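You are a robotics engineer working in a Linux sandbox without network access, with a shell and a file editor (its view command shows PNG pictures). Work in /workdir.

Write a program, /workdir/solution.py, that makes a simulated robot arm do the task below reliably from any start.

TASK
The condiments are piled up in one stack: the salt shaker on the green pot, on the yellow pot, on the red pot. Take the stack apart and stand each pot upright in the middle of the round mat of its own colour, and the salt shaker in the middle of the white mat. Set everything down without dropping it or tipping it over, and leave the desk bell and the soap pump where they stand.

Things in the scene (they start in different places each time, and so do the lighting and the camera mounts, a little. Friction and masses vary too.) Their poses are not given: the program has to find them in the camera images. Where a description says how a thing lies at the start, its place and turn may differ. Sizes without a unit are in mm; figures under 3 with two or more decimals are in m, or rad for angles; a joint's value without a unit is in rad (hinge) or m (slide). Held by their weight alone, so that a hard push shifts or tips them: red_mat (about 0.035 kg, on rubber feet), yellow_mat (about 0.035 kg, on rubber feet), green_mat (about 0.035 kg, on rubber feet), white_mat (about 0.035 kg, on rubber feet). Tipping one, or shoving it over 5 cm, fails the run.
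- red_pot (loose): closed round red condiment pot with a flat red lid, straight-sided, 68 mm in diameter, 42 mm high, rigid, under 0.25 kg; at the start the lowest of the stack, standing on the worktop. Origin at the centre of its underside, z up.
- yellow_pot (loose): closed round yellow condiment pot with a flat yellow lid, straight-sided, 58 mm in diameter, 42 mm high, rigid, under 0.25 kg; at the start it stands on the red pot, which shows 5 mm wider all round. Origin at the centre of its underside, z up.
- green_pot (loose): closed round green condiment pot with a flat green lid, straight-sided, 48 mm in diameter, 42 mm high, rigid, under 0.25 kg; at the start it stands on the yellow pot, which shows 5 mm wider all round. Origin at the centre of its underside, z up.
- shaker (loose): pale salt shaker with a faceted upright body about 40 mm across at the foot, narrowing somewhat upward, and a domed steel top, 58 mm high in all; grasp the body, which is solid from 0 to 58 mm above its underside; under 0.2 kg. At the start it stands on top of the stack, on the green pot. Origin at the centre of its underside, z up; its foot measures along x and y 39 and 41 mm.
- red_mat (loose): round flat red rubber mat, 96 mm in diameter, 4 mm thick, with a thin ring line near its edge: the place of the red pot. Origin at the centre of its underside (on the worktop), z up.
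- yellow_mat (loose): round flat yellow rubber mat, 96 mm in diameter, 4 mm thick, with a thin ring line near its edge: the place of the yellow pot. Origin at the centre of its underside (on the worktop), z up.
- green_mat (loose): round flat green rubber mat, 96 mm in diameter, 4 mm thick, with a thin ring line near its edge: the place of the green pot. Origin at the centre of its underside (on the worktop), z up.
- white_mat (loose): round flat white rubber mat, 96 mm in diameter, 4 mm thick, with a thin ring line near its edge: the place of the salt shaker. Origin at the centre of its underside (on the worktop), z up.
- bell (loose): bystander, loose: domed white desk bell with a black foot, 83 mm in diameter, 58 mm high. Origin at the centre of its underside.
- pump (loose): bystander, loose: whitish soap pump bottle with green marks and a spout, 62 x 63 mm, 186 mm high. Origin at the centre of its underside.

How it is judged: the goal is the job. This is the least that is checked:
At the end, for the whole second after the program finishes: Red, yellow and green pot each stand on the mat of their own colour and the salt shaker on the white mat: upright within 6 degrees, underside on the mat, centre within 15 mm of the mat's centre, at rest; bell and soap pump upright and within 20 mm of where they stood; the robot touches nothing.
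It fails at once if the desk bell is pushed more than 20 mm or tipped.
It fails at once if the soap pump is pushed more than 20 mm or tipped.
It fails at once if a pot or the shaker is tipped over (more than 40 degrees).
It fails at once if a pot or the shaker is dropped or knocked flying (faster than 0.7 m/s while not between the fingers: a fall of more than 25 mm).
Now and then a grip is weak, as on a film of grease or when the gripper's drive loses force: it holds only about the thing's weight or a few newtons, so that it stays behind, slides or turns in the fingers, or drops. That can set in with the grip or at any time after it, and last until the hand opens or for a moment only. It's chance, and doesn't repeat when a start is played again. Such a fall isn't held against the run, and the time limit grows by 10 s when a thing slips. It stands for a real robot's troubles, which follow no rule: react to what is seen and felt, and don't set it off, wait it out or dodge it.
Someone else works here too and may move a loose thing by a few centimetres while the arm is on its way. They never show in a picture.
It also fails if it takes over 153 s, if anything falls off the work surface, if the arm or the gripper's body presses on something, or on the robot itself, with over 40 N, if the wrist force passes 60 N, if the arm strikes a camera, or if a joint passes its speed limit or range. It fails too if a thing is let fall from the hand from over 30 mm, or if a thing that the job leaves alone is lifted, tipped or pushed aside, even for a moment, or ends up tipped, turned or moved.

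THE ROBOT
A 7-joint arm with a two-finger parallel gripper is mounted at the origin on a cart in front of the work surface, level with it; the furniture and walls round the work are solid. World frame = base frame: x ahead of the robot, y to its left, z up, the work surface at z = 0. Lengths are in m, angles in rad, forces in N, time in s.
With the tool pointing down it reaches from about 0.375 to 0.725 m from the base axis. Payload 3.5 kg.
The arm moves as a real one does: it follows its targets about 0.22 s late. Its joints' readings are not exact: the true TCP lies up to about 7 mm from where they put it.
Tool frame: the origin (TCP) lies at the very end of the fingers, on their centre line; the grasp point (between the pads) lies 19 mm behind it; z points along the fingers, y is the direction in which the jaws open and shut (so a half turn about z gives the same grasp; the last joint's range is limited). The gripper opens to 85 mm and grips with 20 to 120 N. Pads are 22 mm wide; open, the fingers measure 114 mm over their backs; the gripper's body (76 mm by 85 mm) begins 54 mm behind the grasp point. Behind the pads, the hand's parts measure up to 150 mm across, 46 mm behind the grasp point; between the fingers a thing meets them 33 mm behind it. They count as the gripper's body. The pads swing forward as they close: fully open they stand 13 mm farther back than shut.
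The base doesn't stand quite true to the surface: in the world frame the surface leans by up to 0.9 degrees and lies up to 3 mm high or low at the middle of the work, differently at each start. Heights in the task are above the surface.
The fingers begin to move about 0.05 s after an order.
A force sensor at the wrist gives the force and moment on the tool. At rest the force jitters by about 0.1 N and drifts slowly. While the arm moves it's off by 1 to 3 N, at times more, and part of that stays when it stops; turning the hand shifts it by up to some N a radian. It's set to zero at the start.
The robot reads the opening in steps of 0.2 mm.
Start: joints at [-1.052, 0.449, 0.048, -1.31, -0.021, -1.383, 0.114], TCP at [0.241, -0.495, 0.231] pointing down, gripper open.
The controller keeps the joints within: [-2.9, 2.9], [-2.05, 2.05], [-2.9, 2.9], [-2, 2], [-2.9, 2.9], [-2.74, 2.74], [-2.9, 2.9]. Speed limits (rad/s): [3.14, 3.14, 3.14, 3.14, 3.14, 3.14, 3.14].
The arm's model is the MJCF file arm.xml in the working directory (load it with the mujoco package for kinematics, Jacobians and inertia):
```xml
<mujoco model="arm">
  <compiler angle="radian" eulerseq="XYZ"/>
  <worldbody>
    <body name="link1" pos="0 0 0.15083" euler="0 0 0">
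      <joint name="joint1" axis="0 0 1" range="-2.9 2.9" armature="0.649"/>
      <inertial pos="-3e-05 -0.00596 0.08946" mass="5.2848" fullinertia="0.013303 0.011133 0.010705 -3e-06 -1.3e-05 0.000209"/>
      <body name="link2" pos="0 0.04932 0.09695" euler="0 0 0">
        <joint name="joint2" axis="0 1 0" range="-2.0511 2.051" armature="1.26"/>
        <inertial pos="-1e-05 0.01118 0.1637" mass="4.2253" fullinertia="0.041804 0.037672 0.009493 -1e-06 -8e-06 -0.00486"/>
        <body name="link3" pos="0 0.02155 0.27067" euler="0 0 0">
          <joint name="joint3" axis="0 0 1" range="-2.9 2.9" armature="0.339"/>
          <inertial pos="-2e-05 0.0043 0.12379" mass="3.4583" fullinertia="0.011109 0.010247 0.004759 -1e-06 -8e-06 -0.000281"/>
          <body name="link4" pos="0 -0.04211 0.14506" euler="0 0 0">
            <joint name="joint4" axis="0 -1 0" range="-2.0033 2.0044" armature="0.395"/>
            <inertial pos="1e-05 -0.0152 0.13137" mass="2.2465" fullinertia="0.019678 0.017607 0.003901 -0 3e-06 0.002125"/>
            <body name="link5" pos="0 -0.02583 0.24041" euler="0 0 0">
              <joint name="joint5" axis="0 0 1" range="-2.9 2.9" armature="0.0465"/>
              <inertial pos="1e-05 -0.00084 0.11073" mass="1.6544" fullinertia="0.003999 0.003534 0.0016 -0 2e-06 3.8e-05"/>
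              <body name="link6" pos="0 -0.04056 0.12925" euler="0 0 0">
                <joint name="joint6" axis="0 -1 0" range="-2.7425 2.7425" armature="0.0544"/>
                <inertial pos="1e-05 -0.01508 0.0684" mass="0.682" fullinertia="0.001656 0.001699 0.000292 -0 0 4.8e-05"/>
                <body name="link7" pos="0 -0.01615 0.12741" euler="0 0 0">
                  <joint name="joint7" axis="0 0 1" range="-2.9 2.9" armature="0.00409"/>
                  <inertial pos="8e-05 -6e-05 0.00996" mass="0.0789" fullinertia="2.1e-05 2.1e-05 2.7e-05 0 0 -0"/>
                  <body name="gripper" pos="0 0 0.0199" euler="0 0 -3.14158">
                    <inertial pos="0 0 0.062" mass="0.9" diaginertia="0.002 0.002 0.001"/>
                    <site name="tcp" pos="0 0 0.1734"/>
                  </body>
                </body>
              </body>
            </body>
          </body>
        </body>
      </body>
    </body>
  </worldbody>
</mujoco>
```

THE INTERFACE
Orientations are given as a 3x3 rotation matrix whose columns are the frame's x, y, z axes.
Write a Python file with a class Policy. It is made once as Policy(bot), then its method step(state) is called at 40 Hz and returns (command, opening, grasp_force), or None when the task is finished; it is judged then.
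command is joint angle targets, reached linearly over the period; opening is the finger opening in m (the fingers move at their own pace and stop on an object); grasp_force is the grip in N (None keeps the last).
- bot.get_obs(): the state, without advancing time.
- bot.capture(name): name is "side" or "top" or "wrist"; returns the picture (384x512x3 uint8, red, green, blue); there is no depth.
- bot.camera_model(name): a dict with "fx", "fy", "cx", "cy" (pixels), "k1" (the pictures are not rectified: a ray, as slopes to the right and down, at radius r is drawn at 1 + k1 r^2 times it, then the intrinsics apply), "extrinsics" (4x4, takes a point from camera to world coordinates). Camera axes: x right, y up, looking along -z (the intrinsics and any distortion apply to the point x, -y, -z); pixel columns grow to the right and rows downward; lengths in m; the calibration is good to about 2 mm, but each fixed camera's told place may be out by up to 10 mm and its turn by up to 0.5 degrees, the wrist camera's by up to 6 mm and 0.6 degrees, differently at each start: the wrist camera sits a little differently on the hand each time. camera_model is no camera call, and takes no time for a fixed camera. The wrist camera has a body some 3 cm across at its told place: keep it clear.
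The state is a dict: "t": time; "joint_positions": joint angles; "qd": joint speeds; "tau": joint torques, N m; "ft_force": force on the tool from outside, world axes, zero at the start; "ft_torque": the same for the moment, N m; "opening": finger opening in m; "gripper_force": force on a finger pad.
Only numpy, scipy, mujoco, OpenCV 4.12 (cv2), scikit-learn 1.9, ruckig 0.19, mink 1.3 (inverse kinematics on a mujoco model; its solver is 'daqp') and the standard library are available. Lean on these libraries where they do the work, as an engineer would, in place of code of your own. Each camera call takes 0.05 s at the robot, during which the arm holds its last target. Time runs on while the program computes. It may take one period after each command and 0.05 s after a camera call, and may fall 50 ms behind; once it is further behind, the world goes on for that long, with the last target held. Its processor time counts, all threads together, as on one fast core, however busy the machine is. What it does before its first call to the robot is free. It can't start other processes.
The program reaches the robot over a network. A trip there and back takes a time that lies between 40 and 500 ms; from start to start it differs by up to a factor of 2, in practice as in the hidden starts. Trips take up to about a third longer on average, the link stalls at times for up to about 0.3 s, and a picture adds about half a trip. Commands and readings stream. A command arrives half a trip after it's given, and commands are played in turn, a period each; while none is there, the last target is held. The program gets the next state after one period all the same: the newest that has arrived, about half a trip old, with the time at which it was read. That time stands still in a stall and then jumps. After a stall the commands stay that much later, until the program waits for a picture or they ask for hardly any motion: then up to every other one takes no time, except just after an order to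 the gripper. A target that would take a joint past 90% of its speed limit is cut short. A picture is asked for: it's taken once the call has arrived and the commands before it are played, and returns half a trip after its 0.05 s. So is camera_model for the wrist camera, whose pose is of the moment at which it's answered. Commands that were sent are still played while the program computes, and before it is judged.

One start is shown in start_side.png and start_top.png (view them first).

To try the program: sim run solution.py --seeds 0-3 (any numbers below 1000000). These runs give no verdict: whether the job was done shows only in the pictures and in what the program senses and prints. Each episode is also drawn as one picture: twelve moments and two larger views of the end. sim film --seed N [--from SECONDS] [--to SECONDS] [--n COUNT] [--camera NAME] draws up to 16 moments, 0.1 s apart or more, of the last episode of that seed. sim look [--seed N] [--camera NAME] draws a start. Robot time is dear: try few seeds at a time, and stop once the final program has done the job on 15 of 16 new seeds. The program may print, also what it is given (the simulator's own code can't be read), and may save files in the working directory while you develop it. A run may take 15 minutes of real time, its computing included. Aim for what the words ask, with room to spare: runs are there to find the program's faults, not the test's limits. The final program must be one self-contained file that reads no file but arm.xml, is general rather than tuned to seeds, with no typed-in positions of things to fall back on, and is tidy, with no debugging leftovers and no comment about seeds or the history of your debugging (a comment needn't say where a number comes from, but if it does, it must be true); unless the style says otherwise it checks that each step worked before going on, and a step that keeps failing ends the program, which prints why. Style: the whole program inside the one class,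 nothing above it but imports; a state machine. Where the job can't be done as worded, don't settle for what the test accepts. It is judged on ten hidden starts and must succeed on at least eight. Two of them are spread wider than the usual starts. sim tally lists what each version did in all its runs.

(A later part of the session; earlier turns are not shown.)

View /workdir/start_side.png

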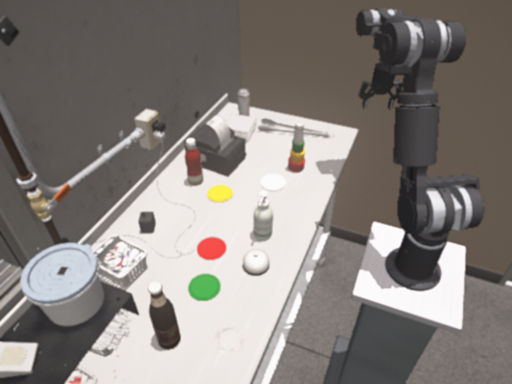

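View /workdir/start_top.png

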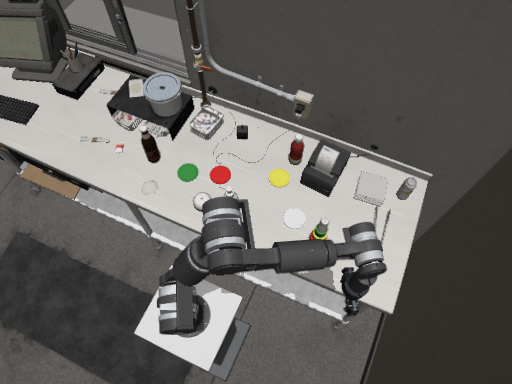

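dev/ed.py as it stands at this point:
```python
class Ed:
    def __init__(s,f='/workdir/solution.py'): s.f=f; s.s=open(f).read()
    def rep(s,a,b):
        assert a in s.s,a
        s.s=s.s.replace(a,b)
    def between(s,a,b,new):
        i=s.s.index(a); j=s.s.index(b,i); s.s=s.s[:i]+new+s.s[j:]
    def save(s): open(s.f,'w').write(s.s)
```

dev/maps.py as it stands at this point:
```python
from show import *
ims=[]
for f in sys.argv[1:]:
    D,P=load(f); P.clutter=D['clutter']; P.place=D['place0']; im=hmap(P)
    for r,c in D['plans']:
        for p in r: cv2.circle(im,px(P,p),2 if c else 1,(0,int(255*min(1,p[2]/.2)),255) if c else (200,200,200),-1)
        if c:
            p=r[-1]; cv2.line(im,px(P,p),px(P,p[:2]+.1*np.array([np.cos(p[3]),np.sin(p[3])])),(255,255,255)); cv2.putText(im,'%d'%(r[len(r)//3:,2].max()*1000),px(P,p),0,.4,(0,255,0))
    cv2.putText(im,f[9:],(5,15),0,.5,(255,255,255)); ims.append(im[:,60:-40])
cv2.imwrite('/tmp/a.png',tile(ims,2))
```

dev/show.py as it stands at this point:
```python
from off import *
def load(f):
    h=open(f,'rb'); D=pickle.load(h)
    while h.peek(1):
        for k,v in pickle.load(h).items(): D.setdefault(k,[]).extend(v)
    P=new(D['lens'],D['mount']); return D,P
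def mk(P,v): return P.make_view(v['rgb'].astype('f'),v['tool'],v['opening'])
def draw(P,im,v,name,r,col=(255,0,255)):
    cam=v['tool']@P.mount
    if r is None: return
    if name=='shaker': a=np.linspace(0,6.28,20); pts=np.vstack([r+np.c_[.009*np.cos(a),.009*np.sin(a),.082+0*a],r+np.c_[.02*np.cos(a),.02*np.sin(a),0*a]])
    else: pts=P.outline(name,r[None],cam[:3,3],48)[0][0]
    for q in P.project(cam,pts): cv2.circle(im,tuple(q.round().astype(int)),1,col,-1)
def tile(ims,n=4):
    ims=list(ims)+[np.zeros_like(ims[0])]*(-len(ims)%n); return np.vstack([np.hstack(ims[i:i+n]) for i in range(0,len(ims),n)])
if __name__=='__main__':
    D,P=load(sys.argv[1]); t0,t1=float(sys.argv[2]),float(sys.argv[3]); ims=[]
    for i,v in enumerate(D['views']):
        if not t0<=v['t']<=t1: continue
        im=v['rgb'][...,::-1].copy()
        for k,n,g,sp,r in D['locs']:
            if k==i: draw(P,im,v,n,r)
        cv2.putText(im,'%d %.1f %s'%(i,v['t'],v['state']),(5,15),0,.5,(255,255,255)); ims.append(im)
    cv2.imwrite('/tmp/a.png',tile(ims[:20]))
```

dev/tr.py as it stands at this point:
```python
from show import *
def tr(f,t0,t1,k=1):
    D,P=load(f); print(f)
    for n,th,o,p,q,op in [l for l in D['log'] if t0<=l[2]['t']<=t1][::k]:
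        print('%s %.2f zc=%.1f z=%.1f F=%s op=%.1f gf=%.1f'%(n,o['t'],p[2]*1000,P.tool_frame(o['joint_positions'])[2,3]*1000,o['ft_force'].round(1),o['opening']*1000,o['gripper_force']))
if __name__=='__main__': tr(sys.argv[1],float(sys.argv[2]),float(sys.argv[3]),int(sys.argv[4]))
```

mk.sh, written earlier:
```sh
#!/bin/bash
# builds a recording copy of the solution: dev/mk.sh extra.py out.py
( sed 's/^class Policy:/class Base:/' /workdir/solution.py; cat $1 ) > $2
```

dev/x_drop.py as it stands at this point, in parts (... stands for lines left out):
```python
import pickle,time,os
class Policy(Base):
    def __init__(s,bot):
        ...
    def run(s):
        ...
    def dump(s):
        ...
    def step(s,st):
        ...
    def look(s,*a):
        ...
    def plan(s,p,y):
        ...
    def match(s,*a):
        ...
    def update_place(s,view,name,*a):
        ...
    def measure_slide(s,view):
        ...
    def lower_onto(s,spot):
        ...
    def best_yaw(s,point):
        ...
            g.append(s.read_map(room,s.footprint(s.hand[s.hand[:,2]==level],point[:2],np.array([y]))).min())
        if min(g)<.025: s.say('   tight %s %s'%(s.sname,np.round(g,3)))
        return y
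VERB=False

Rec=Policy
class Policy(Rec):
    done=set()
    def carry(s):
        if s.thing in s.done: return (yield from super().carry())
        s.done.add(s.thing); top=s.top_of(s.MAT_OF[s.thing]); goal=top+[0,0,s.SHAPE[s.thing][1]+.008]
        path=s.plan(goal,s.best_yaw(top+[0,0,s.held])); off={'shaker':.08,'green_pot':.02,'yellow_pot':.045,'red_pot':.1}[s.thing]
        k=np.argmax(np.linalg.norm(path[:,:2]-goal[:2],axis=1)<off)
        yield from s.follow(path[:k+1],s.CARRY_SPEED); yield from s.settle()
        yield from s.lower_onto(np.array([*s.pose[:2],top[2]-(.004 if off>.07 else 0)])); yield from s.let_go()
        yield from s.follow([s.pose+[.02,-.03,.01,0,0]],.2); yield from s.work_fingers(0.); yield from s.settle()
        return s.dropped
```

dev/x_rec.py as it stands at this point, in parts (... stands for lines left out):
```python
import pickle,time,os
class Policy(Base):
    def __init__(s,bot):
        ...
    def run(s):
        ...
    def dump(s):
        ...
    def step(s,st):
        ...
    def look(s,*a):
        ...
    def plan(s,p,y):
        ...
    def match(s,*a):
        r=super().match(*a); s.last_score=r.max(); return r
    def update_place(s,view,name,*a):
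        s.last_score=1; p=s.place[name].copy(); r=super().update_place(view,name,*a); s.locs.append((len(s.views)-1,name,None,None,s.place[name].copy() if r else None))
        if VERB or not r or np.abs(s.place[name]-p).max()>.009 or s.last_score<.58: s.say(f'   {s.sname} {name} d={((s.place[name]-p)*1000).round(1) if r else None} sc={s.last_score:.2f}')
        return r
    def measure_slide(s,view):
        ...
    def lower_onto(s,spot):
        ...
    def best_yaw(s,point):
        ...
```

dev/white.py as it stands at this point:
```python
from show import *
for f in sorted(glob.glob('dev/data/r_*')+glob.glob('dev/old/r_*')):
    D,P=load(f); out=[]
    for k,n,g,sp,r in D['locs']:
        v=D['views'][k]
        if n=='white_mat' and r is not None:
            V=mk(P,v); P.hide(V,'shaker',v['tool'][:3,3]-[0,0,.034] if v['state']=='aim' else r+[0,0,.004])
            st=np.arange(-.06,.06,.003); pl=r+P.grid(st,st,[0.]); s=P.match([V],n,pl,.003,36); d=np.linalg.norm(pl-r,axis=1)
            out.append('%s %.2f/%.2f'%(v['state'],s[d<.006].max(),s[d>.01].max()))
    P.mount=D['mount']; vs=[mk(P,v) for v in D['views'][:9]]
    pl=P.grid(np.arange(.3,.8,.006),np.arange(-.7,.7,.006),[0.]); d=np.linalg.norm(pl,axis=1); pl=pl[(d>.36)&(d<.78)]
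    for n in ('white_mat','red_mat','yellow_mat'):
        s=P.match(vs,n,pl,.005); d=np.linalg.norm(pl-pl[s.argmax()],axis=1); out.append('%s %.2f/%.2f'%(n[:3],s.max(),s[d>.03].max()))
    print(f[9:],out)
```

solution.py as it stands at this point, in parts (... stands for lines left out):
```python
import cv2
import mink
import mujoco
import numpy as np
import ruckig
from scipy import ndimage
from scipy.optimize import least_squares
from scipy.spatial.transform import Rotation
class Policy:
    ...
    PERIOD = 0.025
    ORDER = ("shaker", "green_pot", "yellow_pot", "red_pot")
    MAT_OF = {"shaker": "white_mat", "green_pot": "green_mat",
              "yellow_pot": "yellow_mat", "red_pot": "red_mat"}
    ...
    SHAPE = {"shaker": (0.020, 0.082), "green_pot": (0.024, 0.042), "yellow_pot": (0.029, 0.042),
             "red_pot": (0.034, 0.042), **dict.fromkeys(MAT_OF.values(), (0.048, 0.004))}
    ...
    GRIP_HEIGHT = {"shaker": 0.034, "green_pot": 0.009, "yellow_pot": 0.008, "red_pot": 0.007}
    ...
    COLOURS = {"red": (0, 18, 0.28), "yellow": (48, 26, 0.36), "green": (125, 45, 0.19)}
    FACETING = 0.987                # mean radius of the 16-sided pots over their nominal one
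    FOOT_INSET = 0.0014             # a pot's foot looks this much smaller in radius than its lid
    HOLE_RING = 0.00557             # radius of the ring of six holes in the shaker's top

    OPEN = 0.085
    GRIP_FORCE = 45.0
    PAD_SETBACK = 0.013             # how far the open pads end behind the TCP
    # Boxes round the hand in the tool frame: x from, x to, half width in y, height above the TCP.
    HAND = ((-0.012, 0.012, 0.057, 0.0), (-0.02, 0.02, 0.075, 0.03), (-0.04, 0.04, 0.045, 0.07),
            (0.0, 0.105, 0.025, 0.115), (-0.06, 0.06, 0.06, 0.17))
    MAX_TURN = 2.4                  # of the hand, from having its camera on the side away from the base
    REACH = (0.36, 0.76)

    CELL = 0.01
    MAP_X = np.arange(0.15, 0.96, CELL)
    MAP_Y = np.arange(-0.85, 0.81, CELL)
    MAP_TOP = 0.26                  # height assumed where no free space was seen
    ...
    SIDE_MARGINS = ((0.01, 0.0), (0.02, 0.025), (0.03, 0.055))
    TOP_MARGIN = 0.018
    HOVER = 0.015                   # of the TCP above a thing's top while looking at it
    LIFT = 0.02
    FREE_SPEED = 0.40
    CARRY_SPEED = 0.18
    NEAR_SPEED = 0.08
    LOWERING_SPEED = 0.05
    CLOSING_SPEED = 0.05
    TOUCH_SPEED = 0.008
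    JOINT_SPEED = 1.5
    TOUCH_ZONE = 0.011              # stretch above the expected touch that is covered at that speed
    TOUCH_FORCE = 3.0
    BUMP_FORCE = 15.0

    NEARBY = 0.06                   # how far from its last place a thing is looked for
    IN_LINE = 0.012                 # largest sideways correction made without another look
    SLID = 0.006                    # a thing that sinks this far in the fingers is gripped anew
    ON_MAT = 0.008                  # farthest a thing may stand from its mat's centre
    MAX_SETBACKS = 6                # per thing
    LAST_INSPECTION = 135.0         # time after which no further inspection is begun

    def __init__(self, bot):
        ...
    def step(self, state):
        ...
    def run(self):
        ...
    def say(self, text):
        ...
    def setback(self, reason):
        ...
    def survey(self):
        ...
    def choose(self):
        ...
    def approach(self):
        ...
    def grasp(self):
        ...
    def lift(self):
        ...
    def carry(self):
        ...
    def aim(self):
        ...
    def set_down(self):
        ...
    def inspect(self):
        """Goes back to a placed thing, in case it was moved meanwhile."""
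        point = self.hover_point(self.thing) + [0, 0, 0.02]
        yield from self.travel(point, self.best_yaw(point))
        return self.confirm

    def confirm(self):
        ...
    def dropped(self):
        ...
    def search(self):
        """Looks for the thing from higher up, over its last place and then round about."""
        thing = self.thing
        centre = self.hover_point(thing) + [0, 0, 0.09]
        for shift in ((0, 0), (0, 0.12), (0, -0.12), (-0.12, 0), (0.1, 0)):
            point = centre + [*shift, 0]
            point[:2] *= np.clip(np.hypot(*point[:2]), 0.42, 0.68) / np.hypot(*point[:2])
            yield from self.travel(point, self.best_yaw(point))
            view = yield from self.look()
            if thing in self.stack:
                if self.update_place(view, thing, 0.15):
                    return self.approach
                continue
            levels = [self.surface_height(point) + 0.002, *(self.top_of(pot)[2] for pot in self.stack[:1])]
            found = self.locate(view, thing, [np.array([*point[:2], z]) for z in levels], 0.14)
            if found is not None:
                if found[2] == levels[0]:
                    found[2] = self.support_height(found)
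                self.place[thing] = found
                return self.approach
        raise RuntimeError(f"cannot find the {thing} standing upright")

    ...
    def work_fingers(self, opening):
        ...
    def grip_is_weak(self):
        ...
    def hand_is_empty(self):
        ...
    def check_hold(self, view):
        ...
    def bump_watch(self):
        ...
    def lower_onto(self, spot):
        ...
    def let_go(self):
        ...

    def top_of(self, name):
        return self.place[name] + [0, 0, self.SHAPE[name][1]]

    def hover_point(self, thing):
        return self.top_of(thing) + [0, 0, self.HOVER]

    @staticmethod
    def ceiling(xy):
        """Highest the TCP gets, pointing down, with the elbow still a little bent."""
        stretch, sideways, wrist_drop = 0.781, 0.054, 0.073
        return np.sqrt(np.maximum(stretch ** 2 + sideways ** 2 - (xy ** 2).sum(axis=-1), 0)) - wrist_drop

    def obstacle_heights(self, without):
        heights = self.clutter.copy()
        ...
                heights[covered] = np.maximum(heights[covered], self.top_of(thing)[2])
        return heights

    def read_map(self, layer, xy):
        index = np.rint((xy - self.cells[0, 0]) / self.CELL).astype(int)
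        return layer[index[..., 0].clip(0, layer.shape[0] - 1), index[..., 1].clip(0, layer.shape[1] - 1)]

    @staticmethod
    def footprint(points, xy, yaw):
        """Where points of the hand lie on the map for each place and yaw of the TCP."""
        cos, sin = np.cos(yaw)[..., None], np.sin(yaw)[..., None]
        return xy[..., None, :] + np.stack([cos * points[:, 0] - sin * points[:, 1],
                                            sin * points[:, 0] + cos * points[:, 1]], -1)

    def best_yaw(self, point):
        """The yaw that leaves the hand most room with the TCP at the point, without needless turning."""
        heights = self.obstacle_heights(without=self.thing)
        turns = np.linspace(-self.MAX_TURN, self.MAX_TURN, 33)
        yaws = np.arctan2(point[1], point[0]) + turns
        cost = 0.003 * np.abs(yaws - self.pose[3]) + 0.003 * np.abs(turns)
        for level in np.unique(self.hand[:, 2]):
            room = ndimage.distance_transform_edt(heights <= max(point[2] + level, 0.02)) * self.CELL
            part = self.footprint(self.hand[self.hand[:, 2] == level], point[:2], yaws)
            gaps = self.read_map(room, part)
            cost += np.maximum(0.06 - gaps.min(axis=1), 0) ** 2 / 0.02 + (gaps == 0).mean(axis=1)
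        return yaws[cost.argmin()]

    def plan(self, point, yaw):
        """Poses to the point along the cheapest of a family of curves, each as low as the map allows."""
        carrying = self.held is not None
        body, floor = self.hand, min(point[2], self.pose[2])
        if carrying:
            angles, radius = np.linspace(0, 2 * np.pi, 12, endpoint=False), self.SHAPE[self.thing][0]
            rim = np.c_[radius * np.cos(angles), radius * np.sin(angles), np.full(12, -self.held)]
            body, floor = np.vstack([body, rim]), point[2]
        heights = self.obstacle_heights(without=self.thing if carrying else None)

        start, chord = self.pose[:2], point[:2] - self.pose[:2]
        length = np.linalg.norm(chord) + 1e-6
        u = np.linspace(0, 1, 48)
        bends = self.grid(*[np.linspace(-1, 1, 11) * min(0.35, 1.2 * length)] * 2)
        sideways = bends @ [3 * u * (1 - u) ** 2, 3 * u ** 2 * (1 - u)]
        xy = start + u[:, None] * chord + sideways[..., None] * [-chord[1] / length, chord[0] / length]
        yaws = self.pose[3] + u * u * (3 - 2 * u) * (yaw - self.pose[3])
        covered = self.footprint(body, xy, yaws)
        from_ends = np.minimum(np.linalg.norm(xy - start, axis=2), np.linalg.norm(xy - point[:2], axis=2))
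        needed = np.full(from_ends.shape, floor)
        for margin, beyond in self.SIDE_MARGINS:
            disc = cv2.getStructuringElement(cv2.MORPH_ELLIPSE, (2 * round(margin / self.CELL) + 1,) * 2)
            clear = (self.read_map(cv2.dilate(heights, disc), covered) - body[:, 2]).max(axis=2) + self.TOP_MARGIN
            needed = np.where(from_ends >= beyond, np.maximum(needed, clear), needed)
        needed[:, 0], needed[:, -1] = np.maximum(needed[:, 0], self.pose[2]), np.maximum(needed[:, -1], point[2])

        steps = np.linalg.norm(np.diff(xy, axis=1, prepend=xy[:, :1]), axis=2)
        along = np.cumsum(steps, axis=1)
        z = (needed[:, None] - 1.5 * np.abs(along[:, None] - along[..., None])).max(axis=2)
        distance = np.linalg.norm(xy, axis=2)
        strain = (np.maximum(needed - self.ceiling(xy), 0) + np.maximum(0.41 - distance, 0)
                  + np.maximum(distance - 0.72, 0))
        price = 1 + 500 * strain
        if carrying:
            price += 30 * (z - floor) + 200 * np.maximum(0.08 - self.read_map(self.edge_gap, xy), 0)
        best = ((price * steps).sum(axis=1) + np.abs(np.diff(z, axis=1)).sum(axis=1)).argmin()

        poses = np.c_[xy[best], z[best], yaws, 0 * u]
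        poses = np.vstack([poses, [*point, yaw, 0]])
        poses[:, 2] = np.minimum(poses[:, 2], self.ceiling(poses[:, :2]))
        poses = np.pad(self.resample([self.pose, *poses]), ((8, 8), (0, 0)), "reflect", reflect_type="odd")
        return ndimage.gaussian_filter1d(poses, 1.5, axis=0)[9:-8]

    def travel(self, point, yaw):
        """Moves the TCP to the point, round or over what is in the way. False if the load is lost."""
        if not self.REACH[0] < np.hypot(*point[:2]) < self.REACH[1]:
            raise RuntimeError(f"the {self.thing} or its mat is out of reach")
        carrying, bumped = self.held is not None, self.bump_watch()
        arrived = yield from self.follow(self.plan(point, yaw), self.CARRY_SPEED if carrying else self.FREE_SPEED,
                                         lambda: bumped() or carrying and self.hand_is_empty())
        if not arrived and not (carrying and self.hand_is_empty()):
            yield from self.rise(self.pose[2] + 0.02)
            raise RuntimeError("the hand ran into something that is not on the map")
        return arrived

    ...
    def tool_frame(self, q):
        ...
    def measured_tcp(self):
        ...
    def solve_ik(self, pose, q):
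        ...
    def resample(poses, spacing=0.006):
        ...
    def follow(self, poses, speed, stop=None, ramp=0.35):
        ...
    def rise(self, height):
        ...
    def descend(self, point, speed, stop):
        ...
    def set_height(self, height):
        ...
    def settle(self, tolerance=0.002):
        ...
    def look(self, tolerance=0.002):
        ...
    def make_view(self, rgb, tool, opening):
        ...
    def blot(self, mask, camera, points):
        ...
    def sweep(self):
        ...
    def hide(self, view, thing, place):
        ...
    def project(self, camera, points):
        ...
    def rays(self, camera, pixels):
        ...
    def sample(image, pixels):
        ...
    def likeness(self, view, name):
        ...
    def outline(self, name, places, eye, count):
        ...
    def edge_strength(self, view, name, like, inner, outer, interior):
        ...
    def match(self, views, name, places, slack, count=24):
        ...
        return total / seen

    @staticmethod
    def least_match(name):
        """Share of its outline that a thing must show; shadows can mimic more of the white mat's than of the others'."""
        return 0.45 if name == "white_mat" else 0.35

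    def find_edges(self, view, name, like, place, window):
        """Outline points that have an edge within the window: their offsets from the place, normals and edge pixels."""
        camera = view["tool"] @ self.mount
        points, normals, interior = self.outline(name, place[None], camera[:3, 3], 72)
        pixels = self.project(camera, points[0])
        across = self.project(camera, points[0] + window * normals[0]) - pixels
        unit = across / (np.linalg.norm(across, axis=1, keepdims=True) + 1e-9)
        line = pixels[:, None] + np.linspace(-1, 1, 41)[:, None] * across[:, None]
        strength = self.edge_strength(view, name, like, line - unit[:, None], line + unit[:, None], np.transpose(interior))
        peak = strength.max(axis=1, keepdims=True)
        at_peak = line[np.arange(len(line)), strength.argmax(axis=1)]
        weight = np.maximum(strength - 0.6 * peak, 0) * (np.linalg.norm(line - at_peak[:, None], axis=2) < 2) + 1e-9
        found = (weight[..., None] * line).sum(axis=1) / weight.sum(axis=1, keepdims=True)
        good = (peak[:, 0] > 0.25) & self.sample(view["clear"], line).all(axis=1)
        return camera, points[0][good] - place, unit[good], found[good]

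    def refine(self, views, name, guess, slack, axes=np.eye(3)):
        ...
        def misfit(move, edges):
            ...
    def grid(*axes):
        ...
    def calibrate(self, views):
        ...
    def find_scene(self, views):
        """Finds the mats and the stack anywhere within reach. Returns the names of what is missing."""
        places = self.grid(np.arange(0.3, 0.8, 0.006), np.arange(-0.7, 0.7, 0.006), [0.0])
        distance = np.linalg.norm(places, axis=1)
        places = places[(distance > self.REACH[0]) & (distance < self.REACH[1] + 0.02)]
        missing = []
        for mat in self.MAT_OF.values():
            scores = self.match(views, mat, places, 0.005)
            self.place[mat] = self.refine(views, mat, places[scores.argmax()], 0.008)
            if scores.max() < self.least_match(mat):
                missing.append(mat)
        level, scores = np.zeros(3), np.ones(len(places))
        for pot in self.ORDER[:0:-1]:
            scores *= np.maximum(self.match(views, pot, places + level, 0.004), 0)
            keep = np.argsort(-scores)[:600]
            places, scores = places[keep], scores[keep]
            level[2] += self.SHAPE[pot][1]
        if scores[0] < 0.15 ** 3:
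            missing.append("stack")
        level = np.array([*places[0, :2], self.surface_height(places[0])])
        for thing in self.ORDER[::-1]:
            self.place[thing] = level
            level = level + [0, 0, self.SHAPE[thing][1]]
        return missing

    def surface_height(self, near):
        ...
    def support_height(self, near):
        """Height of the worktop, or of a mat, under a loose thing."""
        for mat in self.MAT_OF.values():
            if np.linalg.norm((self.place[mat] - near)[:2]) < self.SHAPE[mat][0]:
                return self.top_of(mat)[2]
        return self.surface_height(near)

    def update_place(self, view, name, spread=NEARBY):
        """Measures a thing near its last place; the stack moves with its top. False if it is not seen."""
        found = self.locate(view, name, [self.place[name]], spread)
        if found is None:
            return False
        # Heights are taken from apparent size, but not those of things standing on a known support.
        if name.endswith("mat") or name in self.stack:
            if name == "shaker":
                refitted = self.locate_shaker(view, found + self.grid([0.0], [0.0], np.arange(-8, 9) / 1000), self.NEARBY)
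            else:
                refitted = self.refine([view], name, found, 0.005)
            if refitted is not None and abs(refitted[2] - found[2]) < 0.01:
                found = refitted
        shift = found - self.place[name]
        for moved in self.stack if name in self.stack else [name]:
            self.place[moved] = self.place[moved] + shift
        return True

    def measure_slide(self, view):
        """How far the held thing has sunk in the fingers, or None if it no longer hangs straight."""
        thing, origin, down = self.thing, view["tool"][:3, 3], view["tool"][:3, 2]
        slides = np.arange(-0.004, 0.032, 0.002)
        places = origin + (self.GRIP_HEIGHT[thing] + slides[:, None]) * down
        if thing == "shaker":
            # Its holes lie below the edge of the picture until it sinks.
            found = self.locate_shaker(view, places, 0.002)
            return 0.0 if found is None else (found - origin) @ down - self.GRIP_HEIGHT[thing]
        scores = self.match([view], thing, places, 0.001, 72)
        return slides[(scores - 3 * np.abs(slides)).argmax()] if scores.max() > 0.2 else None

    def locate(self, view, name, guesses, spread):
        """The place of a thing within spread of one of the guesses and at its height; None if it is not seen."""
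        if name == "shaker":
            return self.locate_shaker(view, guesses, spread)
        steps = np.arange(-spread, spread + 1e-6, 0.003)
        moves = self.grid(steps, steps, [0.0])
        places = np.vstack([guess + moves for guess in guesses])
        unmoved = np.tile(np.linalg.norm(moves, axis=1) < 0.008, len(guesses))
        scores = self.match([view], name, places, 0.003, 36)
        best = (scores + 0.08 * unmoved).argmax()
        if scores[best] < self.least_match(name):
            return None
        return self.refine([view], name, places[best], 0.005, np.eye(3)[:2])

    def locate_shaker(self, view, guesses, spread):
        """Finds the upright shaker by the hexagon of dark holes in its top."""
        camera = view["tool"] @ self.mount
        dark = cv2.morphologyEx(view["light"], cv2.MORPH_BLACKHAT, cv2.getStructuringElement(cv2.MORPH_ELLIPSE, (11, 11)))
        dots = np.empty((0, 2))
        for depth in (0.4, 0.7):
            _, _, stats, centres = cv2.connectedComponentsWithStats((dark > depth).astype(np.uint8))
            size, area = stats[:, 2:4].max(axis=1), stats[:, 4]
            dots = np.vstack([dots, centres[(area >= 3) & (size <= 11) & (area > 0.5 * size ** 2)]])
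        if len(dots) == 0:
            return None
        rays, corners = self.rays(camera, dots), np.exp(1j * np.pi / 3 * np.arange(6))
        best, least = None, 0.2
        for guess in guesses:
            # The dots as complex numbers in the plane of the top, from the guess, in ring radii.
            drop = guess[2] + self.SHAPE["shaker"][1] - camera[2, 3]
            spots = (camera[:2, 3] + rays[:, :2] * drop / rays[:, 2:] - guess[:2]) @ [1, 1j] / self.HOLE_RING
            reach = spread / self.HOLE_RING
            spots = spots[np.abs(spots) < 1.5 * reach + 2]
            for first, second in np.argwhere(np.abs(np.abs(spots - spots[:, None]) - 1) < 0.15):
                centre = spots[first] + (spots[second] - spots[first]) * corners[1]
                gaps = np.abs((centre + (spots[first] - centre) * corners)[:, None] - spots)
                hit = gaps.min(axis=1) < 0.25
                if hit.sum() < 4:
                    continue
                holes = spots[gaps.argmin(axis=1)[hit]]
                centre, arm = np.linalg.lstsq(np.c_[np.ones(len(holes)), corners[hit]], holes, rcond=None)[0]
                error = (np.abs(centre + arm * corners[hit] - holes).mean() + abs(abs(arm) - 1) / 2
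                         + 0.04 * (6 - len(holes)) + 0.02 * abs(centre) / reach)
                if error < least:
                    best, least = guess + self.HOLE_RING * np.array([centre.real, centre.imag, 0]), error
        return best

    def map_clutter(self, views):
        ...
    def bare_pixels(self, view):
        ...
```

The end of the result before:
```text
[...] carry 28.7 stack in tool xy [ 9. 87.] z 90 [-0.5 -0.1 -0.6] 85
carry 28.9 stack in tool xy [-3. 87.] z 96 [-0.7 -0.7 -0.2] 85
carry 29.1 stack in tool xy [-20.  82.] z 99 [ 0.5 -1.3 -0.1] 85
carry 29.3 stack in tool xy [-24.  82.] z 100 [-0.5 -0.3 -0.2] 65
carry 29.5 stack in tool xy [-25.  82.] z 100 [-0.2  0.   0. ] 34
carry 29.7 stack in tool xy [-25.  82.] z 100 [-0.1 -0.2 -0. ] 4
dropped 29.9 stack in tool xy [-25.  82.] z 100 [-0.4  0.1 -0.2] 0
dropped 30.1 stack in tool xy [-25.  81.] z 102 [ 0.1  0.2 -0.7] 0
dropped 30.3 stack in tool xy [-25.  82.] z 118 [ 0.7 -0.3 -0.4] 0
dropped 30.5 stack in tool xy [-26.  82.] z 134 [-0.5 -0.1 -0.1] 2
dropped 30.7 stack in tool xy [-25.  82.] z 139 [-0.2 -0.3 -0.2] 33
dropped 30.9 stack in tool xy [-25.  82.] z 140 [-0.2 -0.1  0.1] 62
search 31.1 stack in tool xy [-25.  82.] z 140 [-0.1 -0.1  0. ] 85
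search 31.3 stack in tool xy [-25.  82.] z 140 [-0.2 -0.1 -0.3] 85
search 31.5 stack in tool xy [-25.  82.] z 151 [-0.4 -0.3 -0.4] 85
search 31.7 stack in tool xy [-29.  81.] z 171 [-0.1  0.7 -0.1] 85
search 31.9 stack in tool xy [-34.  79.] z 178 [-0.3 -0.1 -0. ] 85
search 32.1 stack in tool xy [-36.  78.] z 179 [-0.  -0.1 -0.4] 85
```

```bash
cd /workdir/dev; python - <<'E'
from ed import Ed
e=Ed()
e.between("    def locate(self","    def locate_shaker(",'''    def locate(self, view, name, regions):
        """The place of a thing in one of the level regions (centre, spread); None if it is not seen."""
        if name == "shaker":
            return self.locate_shaker(view, regions)
        fits = []
        for centre, spread in regions:
            steps = np.arange(-spread, spread + 1e-6, 0.003)
            places = centre + self.grid(steps, steps, [0.0])
            scores = self.match([view], name, places, 0.003, 36)
            scores += 0.1 * (np.linalg.norm(places - centre, axis=1) < 0.008)
            for _ in range(4):
                peak = places[scores.argmax()]
                fits.append(self.refine([view], name, peak, 0.005, np.eye(3)[:2]))
                scores[np.linalg.norm(places - peak, axis=1) < 0.01] = -np.inf
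        # Shadows and a mat's rim pass for an outline roughly, but not to the millimetre.
        scores = self.match([view], name, np.array(fits), 0.001, 72)
        return fits[scores.argmax()] if scores.max() > self.LEAST_MATCH else None

''')
e.rep("def locate_shaker(self, view, guesses, spread):","def locate_shaker(self, view, regions):")
e.rep("        for guess in guesses:\n            # The dots","        for guess, spread in regions:\n            # The dots")
e.rep("self.locate(view, name, [self.place[name]], spread)","self.locate(view, name, [(self.place[name], spread)])")
e.rep("self.locate_shaker(view, found + self.grid([0.0], [0.0], np.arange(-8, 9) / 1000), self.NEARBY)","self.locate_shaker(view, [(found + [0, 0, mm / 1000], spread) for mm in range(-8, 9)])")
e.rep("self.locate_shaker(view, places, 0.002)","self.locate_shaker(view, [(place, 0.002) for place in places])")
e.between("    @staticmethod\n    def least_match","    def find_edges(","")
e.rep("if scores.max() < self.least_match(mat):","if scores.max() < self.LEAST_MATCH:")
e.rep('''    NEARBY = 0.06 ''','''    LEAST_MATCH = 0.4               # share of its outline that a thing must show
    NEARBY = 0.06 ''')
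e.between("            levels = [self.surface_height(point)","        raise RuntimeError(f\"cannot find the {thing} standing",'''            ground = np.array([*point[:2], self.surface_height(point) + 0.002])
            stack_top = [(self.top_of(pot), self.SHAPE[pot][0]) for pot in self.stack[:1]]
            found = self.locate(view, thing, [(ground, 0.14), *stack_top])
            if found is not None:
                if found[2] < ground[2] + 0.02:
                    found[2] = self.support_height(found)
                self.place[thing] = found
                return self.approach
''')
e.save()
e=Ed('x_drop.py')
e.rep("{'shaker':.08,'green_pot':.02,'yellow_pot':.045,'red_pot':.1}","{'green_pot':.02,'yellow_pot':.05,'red_pot':.1}")
e.rep("done=set()","done={'shaker'}")
e.save()
E
cd ..; mv dev/data/r_* dev/old/; dev/mk.sh dev/x_drop.py dev/td.py; sim run dev/td.py --seeds 9,11
```

```text
seed 9: ran (128.6 s, 5.52 s of it while the program computed)
  peaks (forces smoothed over 0.04 s; joint_speed as a share of its limit): {'wrist_N': 18.87, 'joint_speed': 0.48}; upsets: ['red_mat was moved 22 mm at 22.1 s']
  printed:
    [ 11.8 s] mount [ 0.0015 -0.003   0.0005] white_m[574  27  -7] green_m[520 279  -9] yellow_[621 353 -10] red_mat[439  50  -8] red_pot[ 468 -100   -8]
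    /workdir/dev/data/r_468_-99.pkl
    [ 28.5 s] shaker: on its mat, 0.7 mm from the middle
    [ 40.5 s]    touch dz=3.5 F=3.9 held=9.0 w=47.1
    [ 42.9 s] green_pot: slipped out of the hand
    [ 55.8 s]    touch dz=-4.4 F=6.1 held=9.0 w=47.1
    [ 57.4 s] green_pot: on its mat, 1.9 mm from the middle
    [ 70.5 s]    touch dz=5.8 F=2.2 held=8.0 w=57.0
    [ 72.9 s] yellow_pot: slipped out of the hand
    [ 78.0 s]    approach yellow_pot d=[0.5 1.3 0. ] sc=0.58
    [ 88.1 s]    touch dz=-3.6 F=2.3 held=8.0 w=57.2
    [ 89.7 s] yellow_pot: on its mat, 1.3 mm from the middle
    [100.2 s]    touch dz=6.3 F=5.3 held=7.0 w=67.0
    [102.5 s] red_pot: slipped out of the hand
    [112.4 s]    aim red_mat d=[-20.7  -6.3   7. ] sc=0.64
    [112.4 s] red_pot: its mat lies off to the side, lining up again
    [117.2 s]    touch dz=-3.4 F=6.6 held=7.0 w=67.2
    [118.7 s] red_pot: on its mat, 1.2 mm from the middle
    [120.5 s] shaker: on its mat, 0.5 mm from the middle
    [123.0 s] green_pot: on its mat, 1.9 mm from the middle
    [126.3 s] yellow_pot: on its mat, 1.4 mm from the middle
    [127.2 s] done: everything was seen standing on its mat
seed 11: ran (122.18 s, 7.12 s of it while the program computed)
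  peaks (forces smoothed over 0.04 s; joint_speed as a share of its limit): {'wrist_N': 15.36, 'joint_speed': 0.48}
  printed:
    [ 11.8 s] mount [ 0.0066 -0.0023 -0.0025] white_m[ 487 -384   -6] green_m[ 564 -160   -6] yellow_[568 359 -14] red_mat[ 449 -257   -5] red_pot[516 224 -11]
    /workdir/dev/data/r_516_224.pkl
    [ 29.5 s]    touch dz=9.0 F=8.7 held=34.0 w=32.5
    [ 31.2 s] shaker: on its mat, 0.4 mm from the middle
    [ 46.4 s] green_pot: slipped out of the hand
    [ 63.5 s] green_pot: on its mat, 1.0 mm from the middle
    [ 69.4 s]    lift slide=18.0 sc=0.78 open=57.7 gf=5
    [ 69.4 s] yellow_pot: not held firmly, gripping it anew
    [ 72.9 s]    touch dz=-5.0 F=0.9 held=26.0 w=57.9
    [ 78.1 s]    tight carry [0.036 0.028 0.014 0.058 0.   ]
    [ 83.6 s]    touch dz=7.6 F=3.3 held=8.0 w=57.0
    [ 85.9 s] yellow_pot: slipped out of the hand
    [ 88.6 s]    tight search [0.01  0.01  0.    0.028 1.227]
    [ 90.6 s]    tight approach [0.032 0.02  0.028 0.064 0.03 ]
    [ 92.9 s]    approach yellow_pot d=None sc=0.32
    [ 92.9 s] yellow_pot: not where it was last seen
    [ 94.7 s]    tight search [0.    0.    0.    0.    1.254]
    [ 97.1 s]    tight approach [0.04  0.022 0.022 0.064 0.03 ]
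    [ 99.7 s]    approach yellow_pot d=None sc=0.36
    [ 99.7 s] yellow_pot: not where it was last seen
    [101.7 s]    tight search [0.   0.   0.   0.01 1.26]
    [104.1 s]    tight approach [0.04  0.022 0.022 0.064 0.032]
    [106.8 s]    approach yellow_pot d=None sc=0.35
    [106.8 s] yellow_pot: not where it was last seen
    [108.7 s]    tight search [0.   0.   0.   0.01 1.26]
    [111.2 s]    tight approach [0.04  0.022 0.022 0.064 0.03 ]
    [113.8 s]    approach yellow_pot d=None sc=0.35
    [113.8 s] yellow_pot: not where it was last seen
    [115.7 s]    tight search [0.   0.   0.   0.01 1.26]
    [118.2 s]    tight approach [0.04  0.022 0.022 0.064 0.032]
    [120.8 s]    approach yellow_pot d=None sc=0.37
    [120.8 s] yellow_pot: not where it was last seen
    [120.8 s] giving up: too many setbacks with the yellow_pot, the last: not where it was last seen
seed 9 drawn, picture: /workdir/pics/film_24_9.png
seed 11 drawn, picture: /workdir/pics/film_24_11.png
2 run
```

```bash
cd /workdir; python dev/maps.py dev/data/r_516_224.pkl dev/data/r_468_-99.pkl; cp /tmp/a.png /tmp/b.png; python dev/show.py dev/data/r_516_224.pkl 75 108; python dev/tr.py dev/data/r_516_224.pkl 27.5 29.7 4
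```

View /tmp/a.png

View /tmp/b.png

```text
dev/data/r_516_224.pkl
set_down 27.51 zc=87.5 z=86.3 F=[ 0.  -0.2 -1. ] op=32.3 gf=44.5
set_down 27.61 zc=85.3 z=86.6 F=[ 0.  -0.5 -0.9] op=32.3 gf=44.5
set_down 27.71 zc=81.0 z=86.8 F=[ 0.1 -0.2 -0.7] op=32.3 gf=44.5
set_down 27.81 zc=76.0 z=85.9 F=[-0.2 -0.3 -0.8] op=32.3 gf=44.5
set_down 27.91 zc=71.0 z=84.6 F=[ 0.1  0.1 -0.2] op=32.3 gf=44.5
set_down 28.01 zc=66.0 z=80.9 F=[ 0.2  0.4 -0.7] op=32.3 gf=44.5
set_down 28.11 zc=61.0 z=75.6 F=[ 0.   0.1 -0.5] op=32.3 gf=44.5
set_down 28.21 zc=56.0 z=70.2 F=[-0.3  0.1 -0.6] op=32.3 gf=44.5
set_down 28.32 zc=51.0 z=64.5 F=[-0.5 -0.1 -0.3] op=32.3 gf=44.5
set_down 28.42 zc=46.8 z=59.4 F=[-0.1  0.1 -0.9] op=32.3 gf=44.5
set_down 28.51 zc=44.9 z=54.8 F=[-0.3  0.6 -0.8] op=32.3 gf=44.5
set_down 28.61 zc=44.6 z=50.4 F=[-0.4  0.1 -0.8] op=32.3 gf=44.5
set_down 28.71 zc=44.6 z=47.4 F=[ 0.3 -0.1 -1. ] op=32.3 gf=44.5
set_down 28.81 zc=44.6 z=45.9 F=[ 0.1 -0.2 -0.9] op=32.3 gf=44.5
set_down 28.91 zc=44.6 z=45.3 F=[ 0.3 -0.2 -0.6] op=32.3 gf=44.5
set_down 29.01 zc=43.8 z=44.9 F=[-0.3  0.  -0.7] op=32.3 gf=44.5
set_down 29.11 zc=43.0 z=44.7 F=[ 0.1 -0.1 -0.8] op=32.3 gf=44.5
set_down 29.21 zc=42.2 z=44.2 F=[-0.1 -0.1 -0.3] op=32.3 gf=44.5
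set_down 29.31 zc=41.4 z=43.5 F=[ 0.1 -0.2 -0.7] op=32.3 gf=44.5
set_down 29.41 zc=40.6 z=42.8 F=[-0.1 -0.1 -0.7] op=32.3 gf=44.5
set_down 29.51 zc=39.8 z=42.0 F=[-0.2 -0.2  3.8] op=32.0 gf=42.5
set_down 29.61 zc=42.7 z=42.7 F=[-0.3 -0.7 15.9] op=30.7 gf=45.5
```

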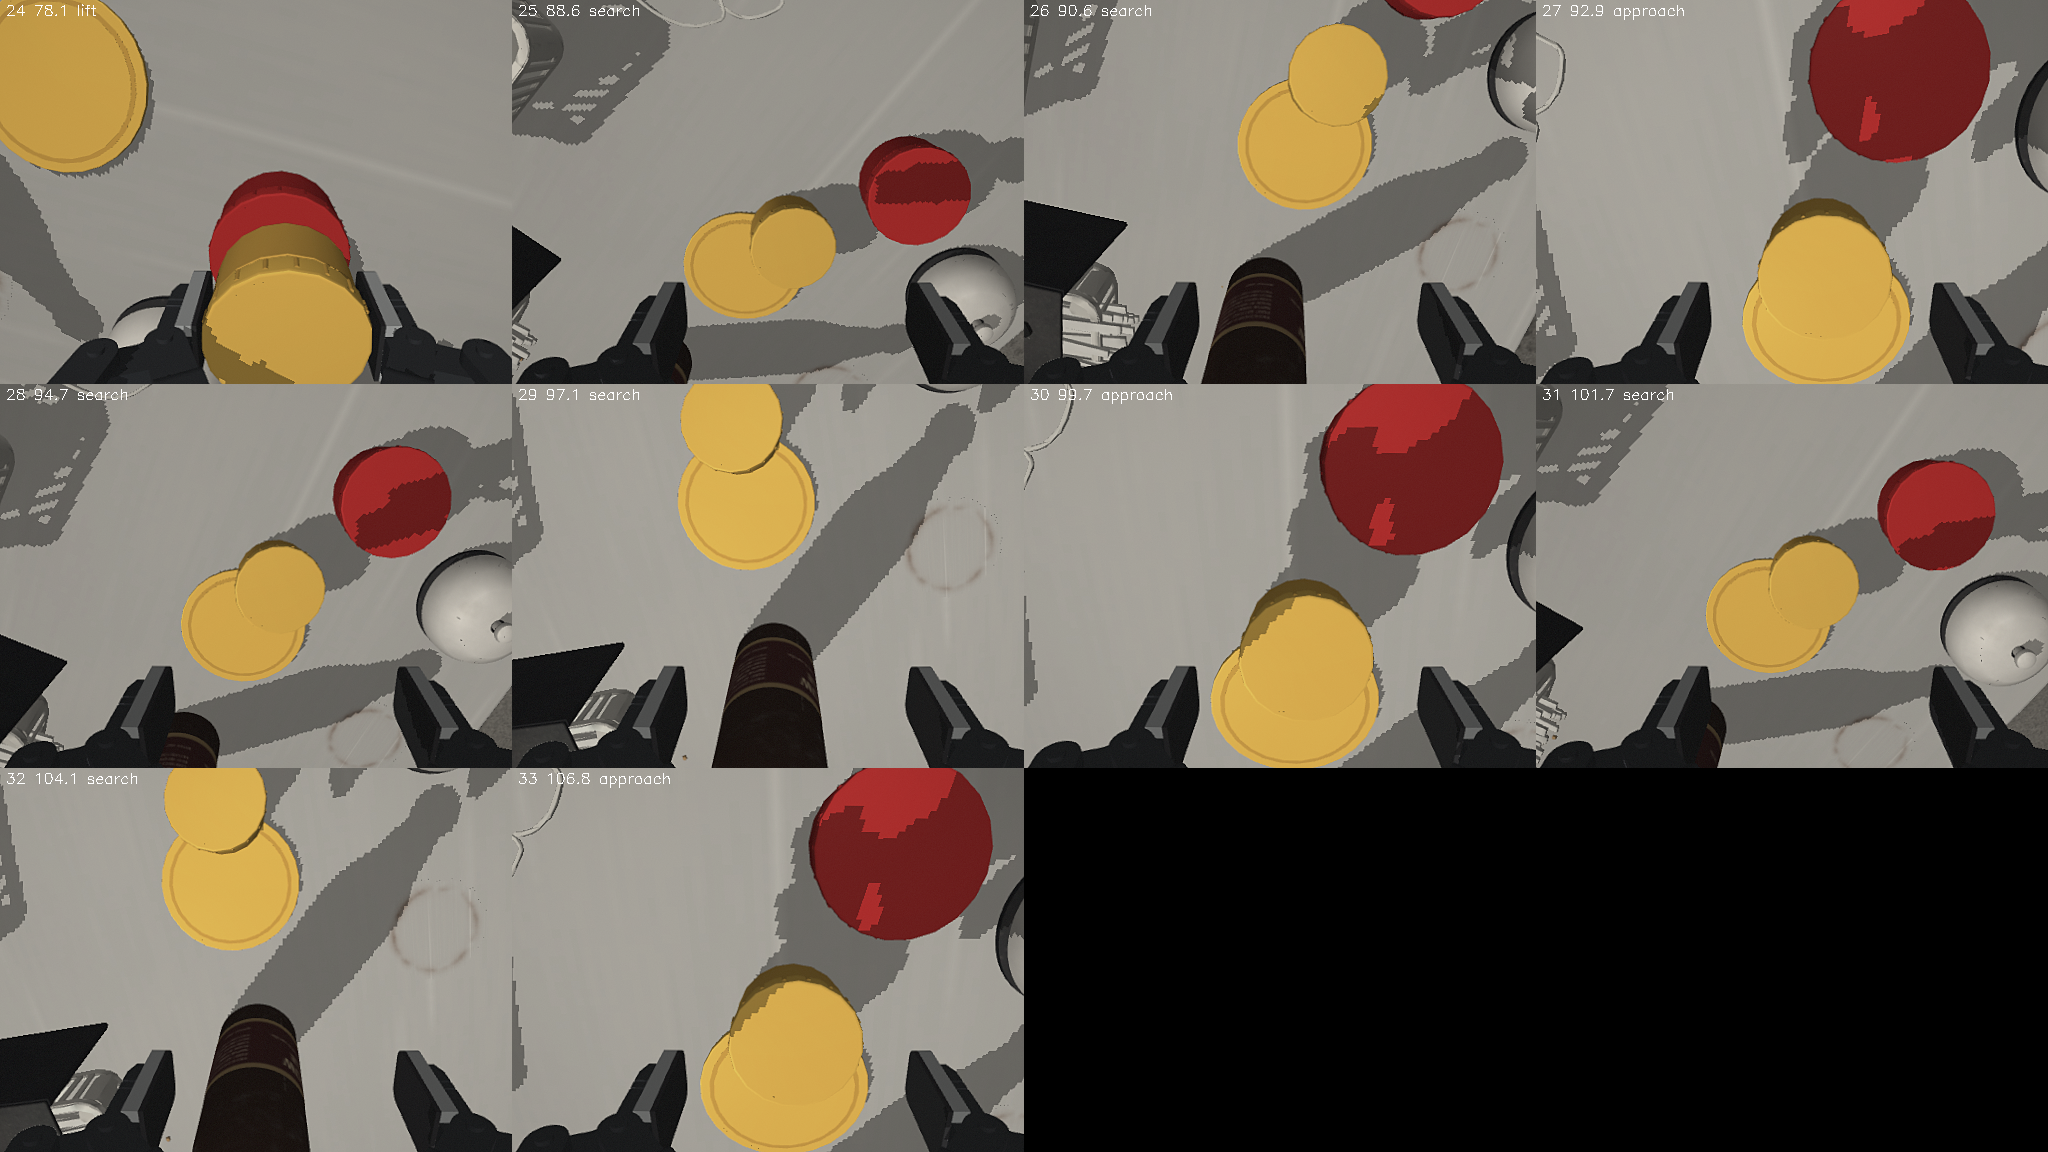

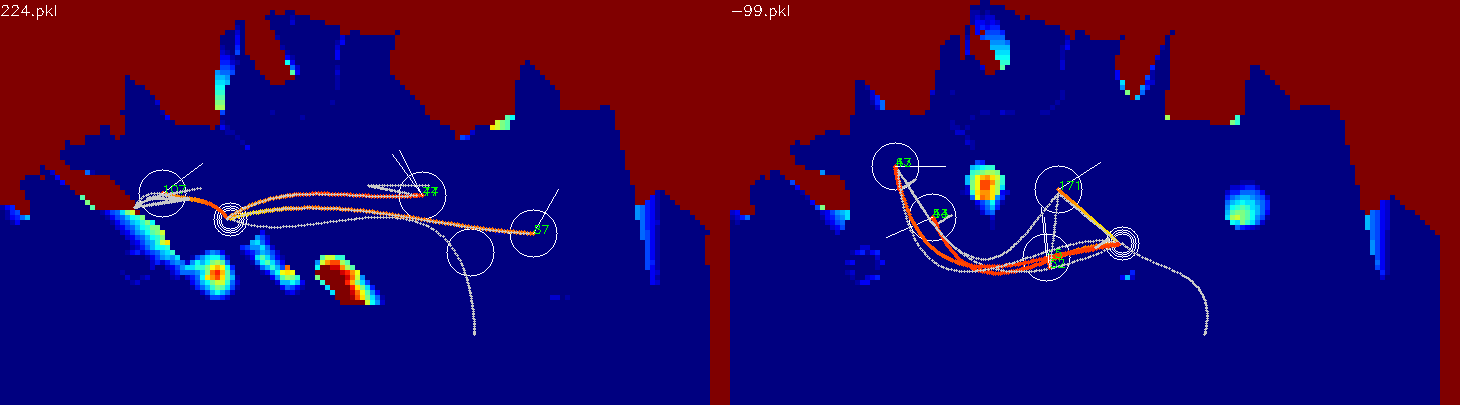

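```bash
cd /workdir/dev; python - <<'E'
from ed import Ed
e=Ed()
e.between("    def update_place(","        shift = found",'''    def update_place(self, view, name, spread=NEARBY):
        """Measures a thing near its last place; the stack moves with its top. False if it is not seen."""
        # Heights come from apparent size, except for loose things, whose support gives theirs.
        found = self.locate(view, name, [(self.place[name], spread)], name.endswith("mat") or name in self.stack)
        if found is None:
            return False
''')
e.between("    def locate(self","    def locate_shaker(",'''    def locate(self, view, name, regions, fit_height=False):
        """The place of a thing in one of the level regions (centre, spread); None if it is not seen."""
        if name == "shaker":
            rises = np.arange(-self.HEIGHT_DOUBT, self.HEIGHT_DOUBT, 0.001) if fit_height else [0.0]
            return self.locate_shaker(view, [(centre + [0, 0, rise], spread) for centre, spread in regions for rise in rises])
        fits = []
        for centre, spread in regions:
            steps = np.arange(-spread, spread + 1e-6, 0.003)
            places = centre + self.grid(steps, steps, [0.0])
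            scores = self.match([view], name, places, 0.003, 36)
            scores += 0.1 * (np.linalg.norm(places - centre, axis=1) < 0.008)
            for _ in range(4):
                peak = places[scores.argmax()]
                scores[np.linalg.norm(places - peak, axis=1) < 0.01] = -np.inf
                fit = self.refine([view], name, peak, 0.005, np.eye(3)[:2])
                free = self.refine([view], name, fit, 0.005) if fit_height else fit
                fits.append(free if abs(free[2] - fit[2]) < self.HEIGHT_DOUBT else fit)
        # Shadows and a mat's rim can pass for an outline roughly, but not to the millimetre,
        # while a pot that leans on a mat's rim fits only roughly.
        exact = self.match([view], name, np.array(fits), 0.001, 72)
        rough = self.match([view], name, np.array(fits), 0.003, 72)
        best = (2 * exact + rough).argmax()
        return fits[best] if max(exact[best], (exact[best] + rough[best]) / 2) > self.LEAST_MATCH else None

''')
e.rep('''    IN_LINE =''','''    HEIGHT_DOUBT = 0.013            # how far a close look may correct a height
    IN_LINE =''')
e.rep("(-0.06, 0.06, 0.06, 0.17)","(-0.05, 0.05, 0.05, 0.17)")
e.rep('''        point = self.hover_point(self.thing) + [0, 0, 0.02]
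        yield from self.travel(point, self.best_yaw(point))
''','''        yield from self.go_to_view(self.hover_point(self.thing) + [0, 0, 0.02])
''')
e.rep('''            yield from self.travel(point, self.best_yaw(point))
''','''            if not (yield from self.go_to_view(point)):
                continue
''')
e.rep('''    def travel(self''','''    def go_to_view(self, point):
        """Moves over the point for a look, higher if the hand needs that. False if it cannot get high enough."""
        yaw = self.best_yaw(point)
        clear = self.clear_height(self.obstacle_heights(without=None), self.hand, point[:2], yaw, 0.01)
        if clear > self.ceiling(point[:2]):
            return False
        return (yield from self.travel(np.array([*point[:2], max(point[2], clear)]), yaw))

    def travel(self''')
e.rep('''    def best_yaw(self''','''    def clear_height(self, heights, body, xy, yaw, margin):
        """Lowest TCP height at which the points of the body pass over all that is within the margin."""
        disc = cv2.getStructuringElement(cv2.MORPH_ELLIPSE, (2 * round(margin / self.CELL) + 1,) * 2)
        below = self.read_map(cv2.dilate(heights, disc), self.footprint(body, xy, yaw))
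        return (below - body[:, 2]).max(axis=-1) + self.TOP_MARGIN

    def best_yaw(self''')
e.rep("        covered = self.footprint(body, xy, yaws)\n","")
e.between("            disc = cv2.getStructuringElement(cv2.MORPH_ELLIPSE, (2 * round(margin / self.CELL) + 1,) * 2)\n            clear","            needed = np.where(from_ends","            clear = self.clear_height(heights, body, xy, yaws, margin)\n")
e.rep('''        yield from self.go_to_view(self.hover_point(self.thing) + [0, 0, 0.02])
''','''        point = self.hover_point(self.thing)
        yield from self.travel(point, self.best_yaw(point))
''')
e.save()
e=Ed('x_rec.py'); e.rep("r=super().match(*a); s.last_score=r.max(); return r","r=super().match(*a)\n        if a[3]==.001: s.last_score=r.max()\n        return r"); e.rep("s.last_score<.58","s.last_score<.5"); e.save()
E
cd ..; cat > dev/re2.py <<'E'
from show import *
import collections
D,P=load('dev/data/r_516_224.pkl'); ims=[]
for k in range(25,33):
    v=D['views'][k]; V=mk(P,v); t=time.time(); r=P.locate(V,'yellow_pot',[(np.array([.55,.31,-.008]),.14 if v['state']=='search' else .06)])
    print(k,r,None if r is None else [P.match([V],'yellow_pot',r[None],s,72) for s in(.001,.003)],time.time()-t)
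S=collections.defaultdict(list); rng=np.random.default_rng(0)
for f in sorted(glob.glob('dev/data/r_*')+glob.glob('dev/old/r_*')):
    D,P=load(f)
    if len(D['locs'])==0 or D['locs'][0][2] is not None: continue
    for k,n,g,sp,r in D['locs']:
        v=D['views'][k]
        if r is None or 'mat' not in n and n!=v['thing'] or 'old/r_468' in f and k>19: continue
        V=mk(P,v); free='mat' in n or v['state']=='approach' and r[2]>.025
        if 'mat' in n: P.hide(V,v['thing'],v['tool'][:3,3]-[0,0,P.GRIP_HEIGHT[v['thing']]] if v['state']=='aim' else r+[0,0,.004])
        g=P.locate(V,n,[(r+rng.uniform(-1,1,3)*[.035,.035,.009 if free else .004],.06)],free)
        S[n,free].append([99,99] if g is None else [np.linalg.norm((g-r)[:2])*1e3,abs(g-r)[2]*1e3])
for k,v in S.items(): v=np.array(v); print(k,len(v),np.sort(v[:,0])[-3:].round(1),np.sort(v[:,1])[-3:].round(1))
E
python dev/re2.py
```

```text
25 [ 0.5543  0.3103 -0.008 ] [array([0.4094]), array([0.559])] 0.19628453254699707
26 [ 0.5574  0.306  -0.008 ] [array([0.5576]), array([0.6956])] 0.12920022010803223
27 None None 0.08986783027648926
28 None None 0.1297774314880371
29 [ 0.5551  0.3079 -0.008 ] [array([0.6368]), array([0.657])] 0.1326308250427246
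30 [ 0.5553  0.3123 -0.008 ] [array([0.3754]), array([0.4766])] 0.09597492218017578
31 [ 0.5555  0.3059 -0.008 ] [array([0.3615]), array([0.4414])] 0.14461755752563477
32 [ 0.5558  0.3073 -0.008 ] [array([0.5566]), array([0.4823])] 0.14533543586730957
('shaker', np.True_) 17 [2.3 2.5 2.9] [4.  4.3 4.9]
('white_mat', True) 35 [0. 0. 0.] [0.  0.  0.1]
('shaker', False) 25 [1.9 2.1 2.1] [3.5 3.9 3.9]
('green_pot', np.True_) 14 [0.1 0.2 0.2] [0.2 0.2 0.3]
('green_pot', np.False_) 23 [1.4 1.7 1.8] [3.7 3.9 4. ]
('green_mat', True) 31 [0.3 0.3 0.3] [0.5 0.5 0.5]
('yellow_pot', np.True_) 14 [0.1 0.1 0.2] [0.3 0.3 0.3]
('yellow_pot', np.False_) 21 [1.2 1.2 1.6] [3.5 3.5 3.9]
('yellow_mat', True) 29 [0.3 0.3 0.3] [0.4 0.5 0.5]
('red_pot', np.False_) 23 [1.2 1.3 1.4] [3.4 3.6 4. ]
('red_mat', True) 22 [0.  0.2 0.3] [0.2 0.4 0.6]
```

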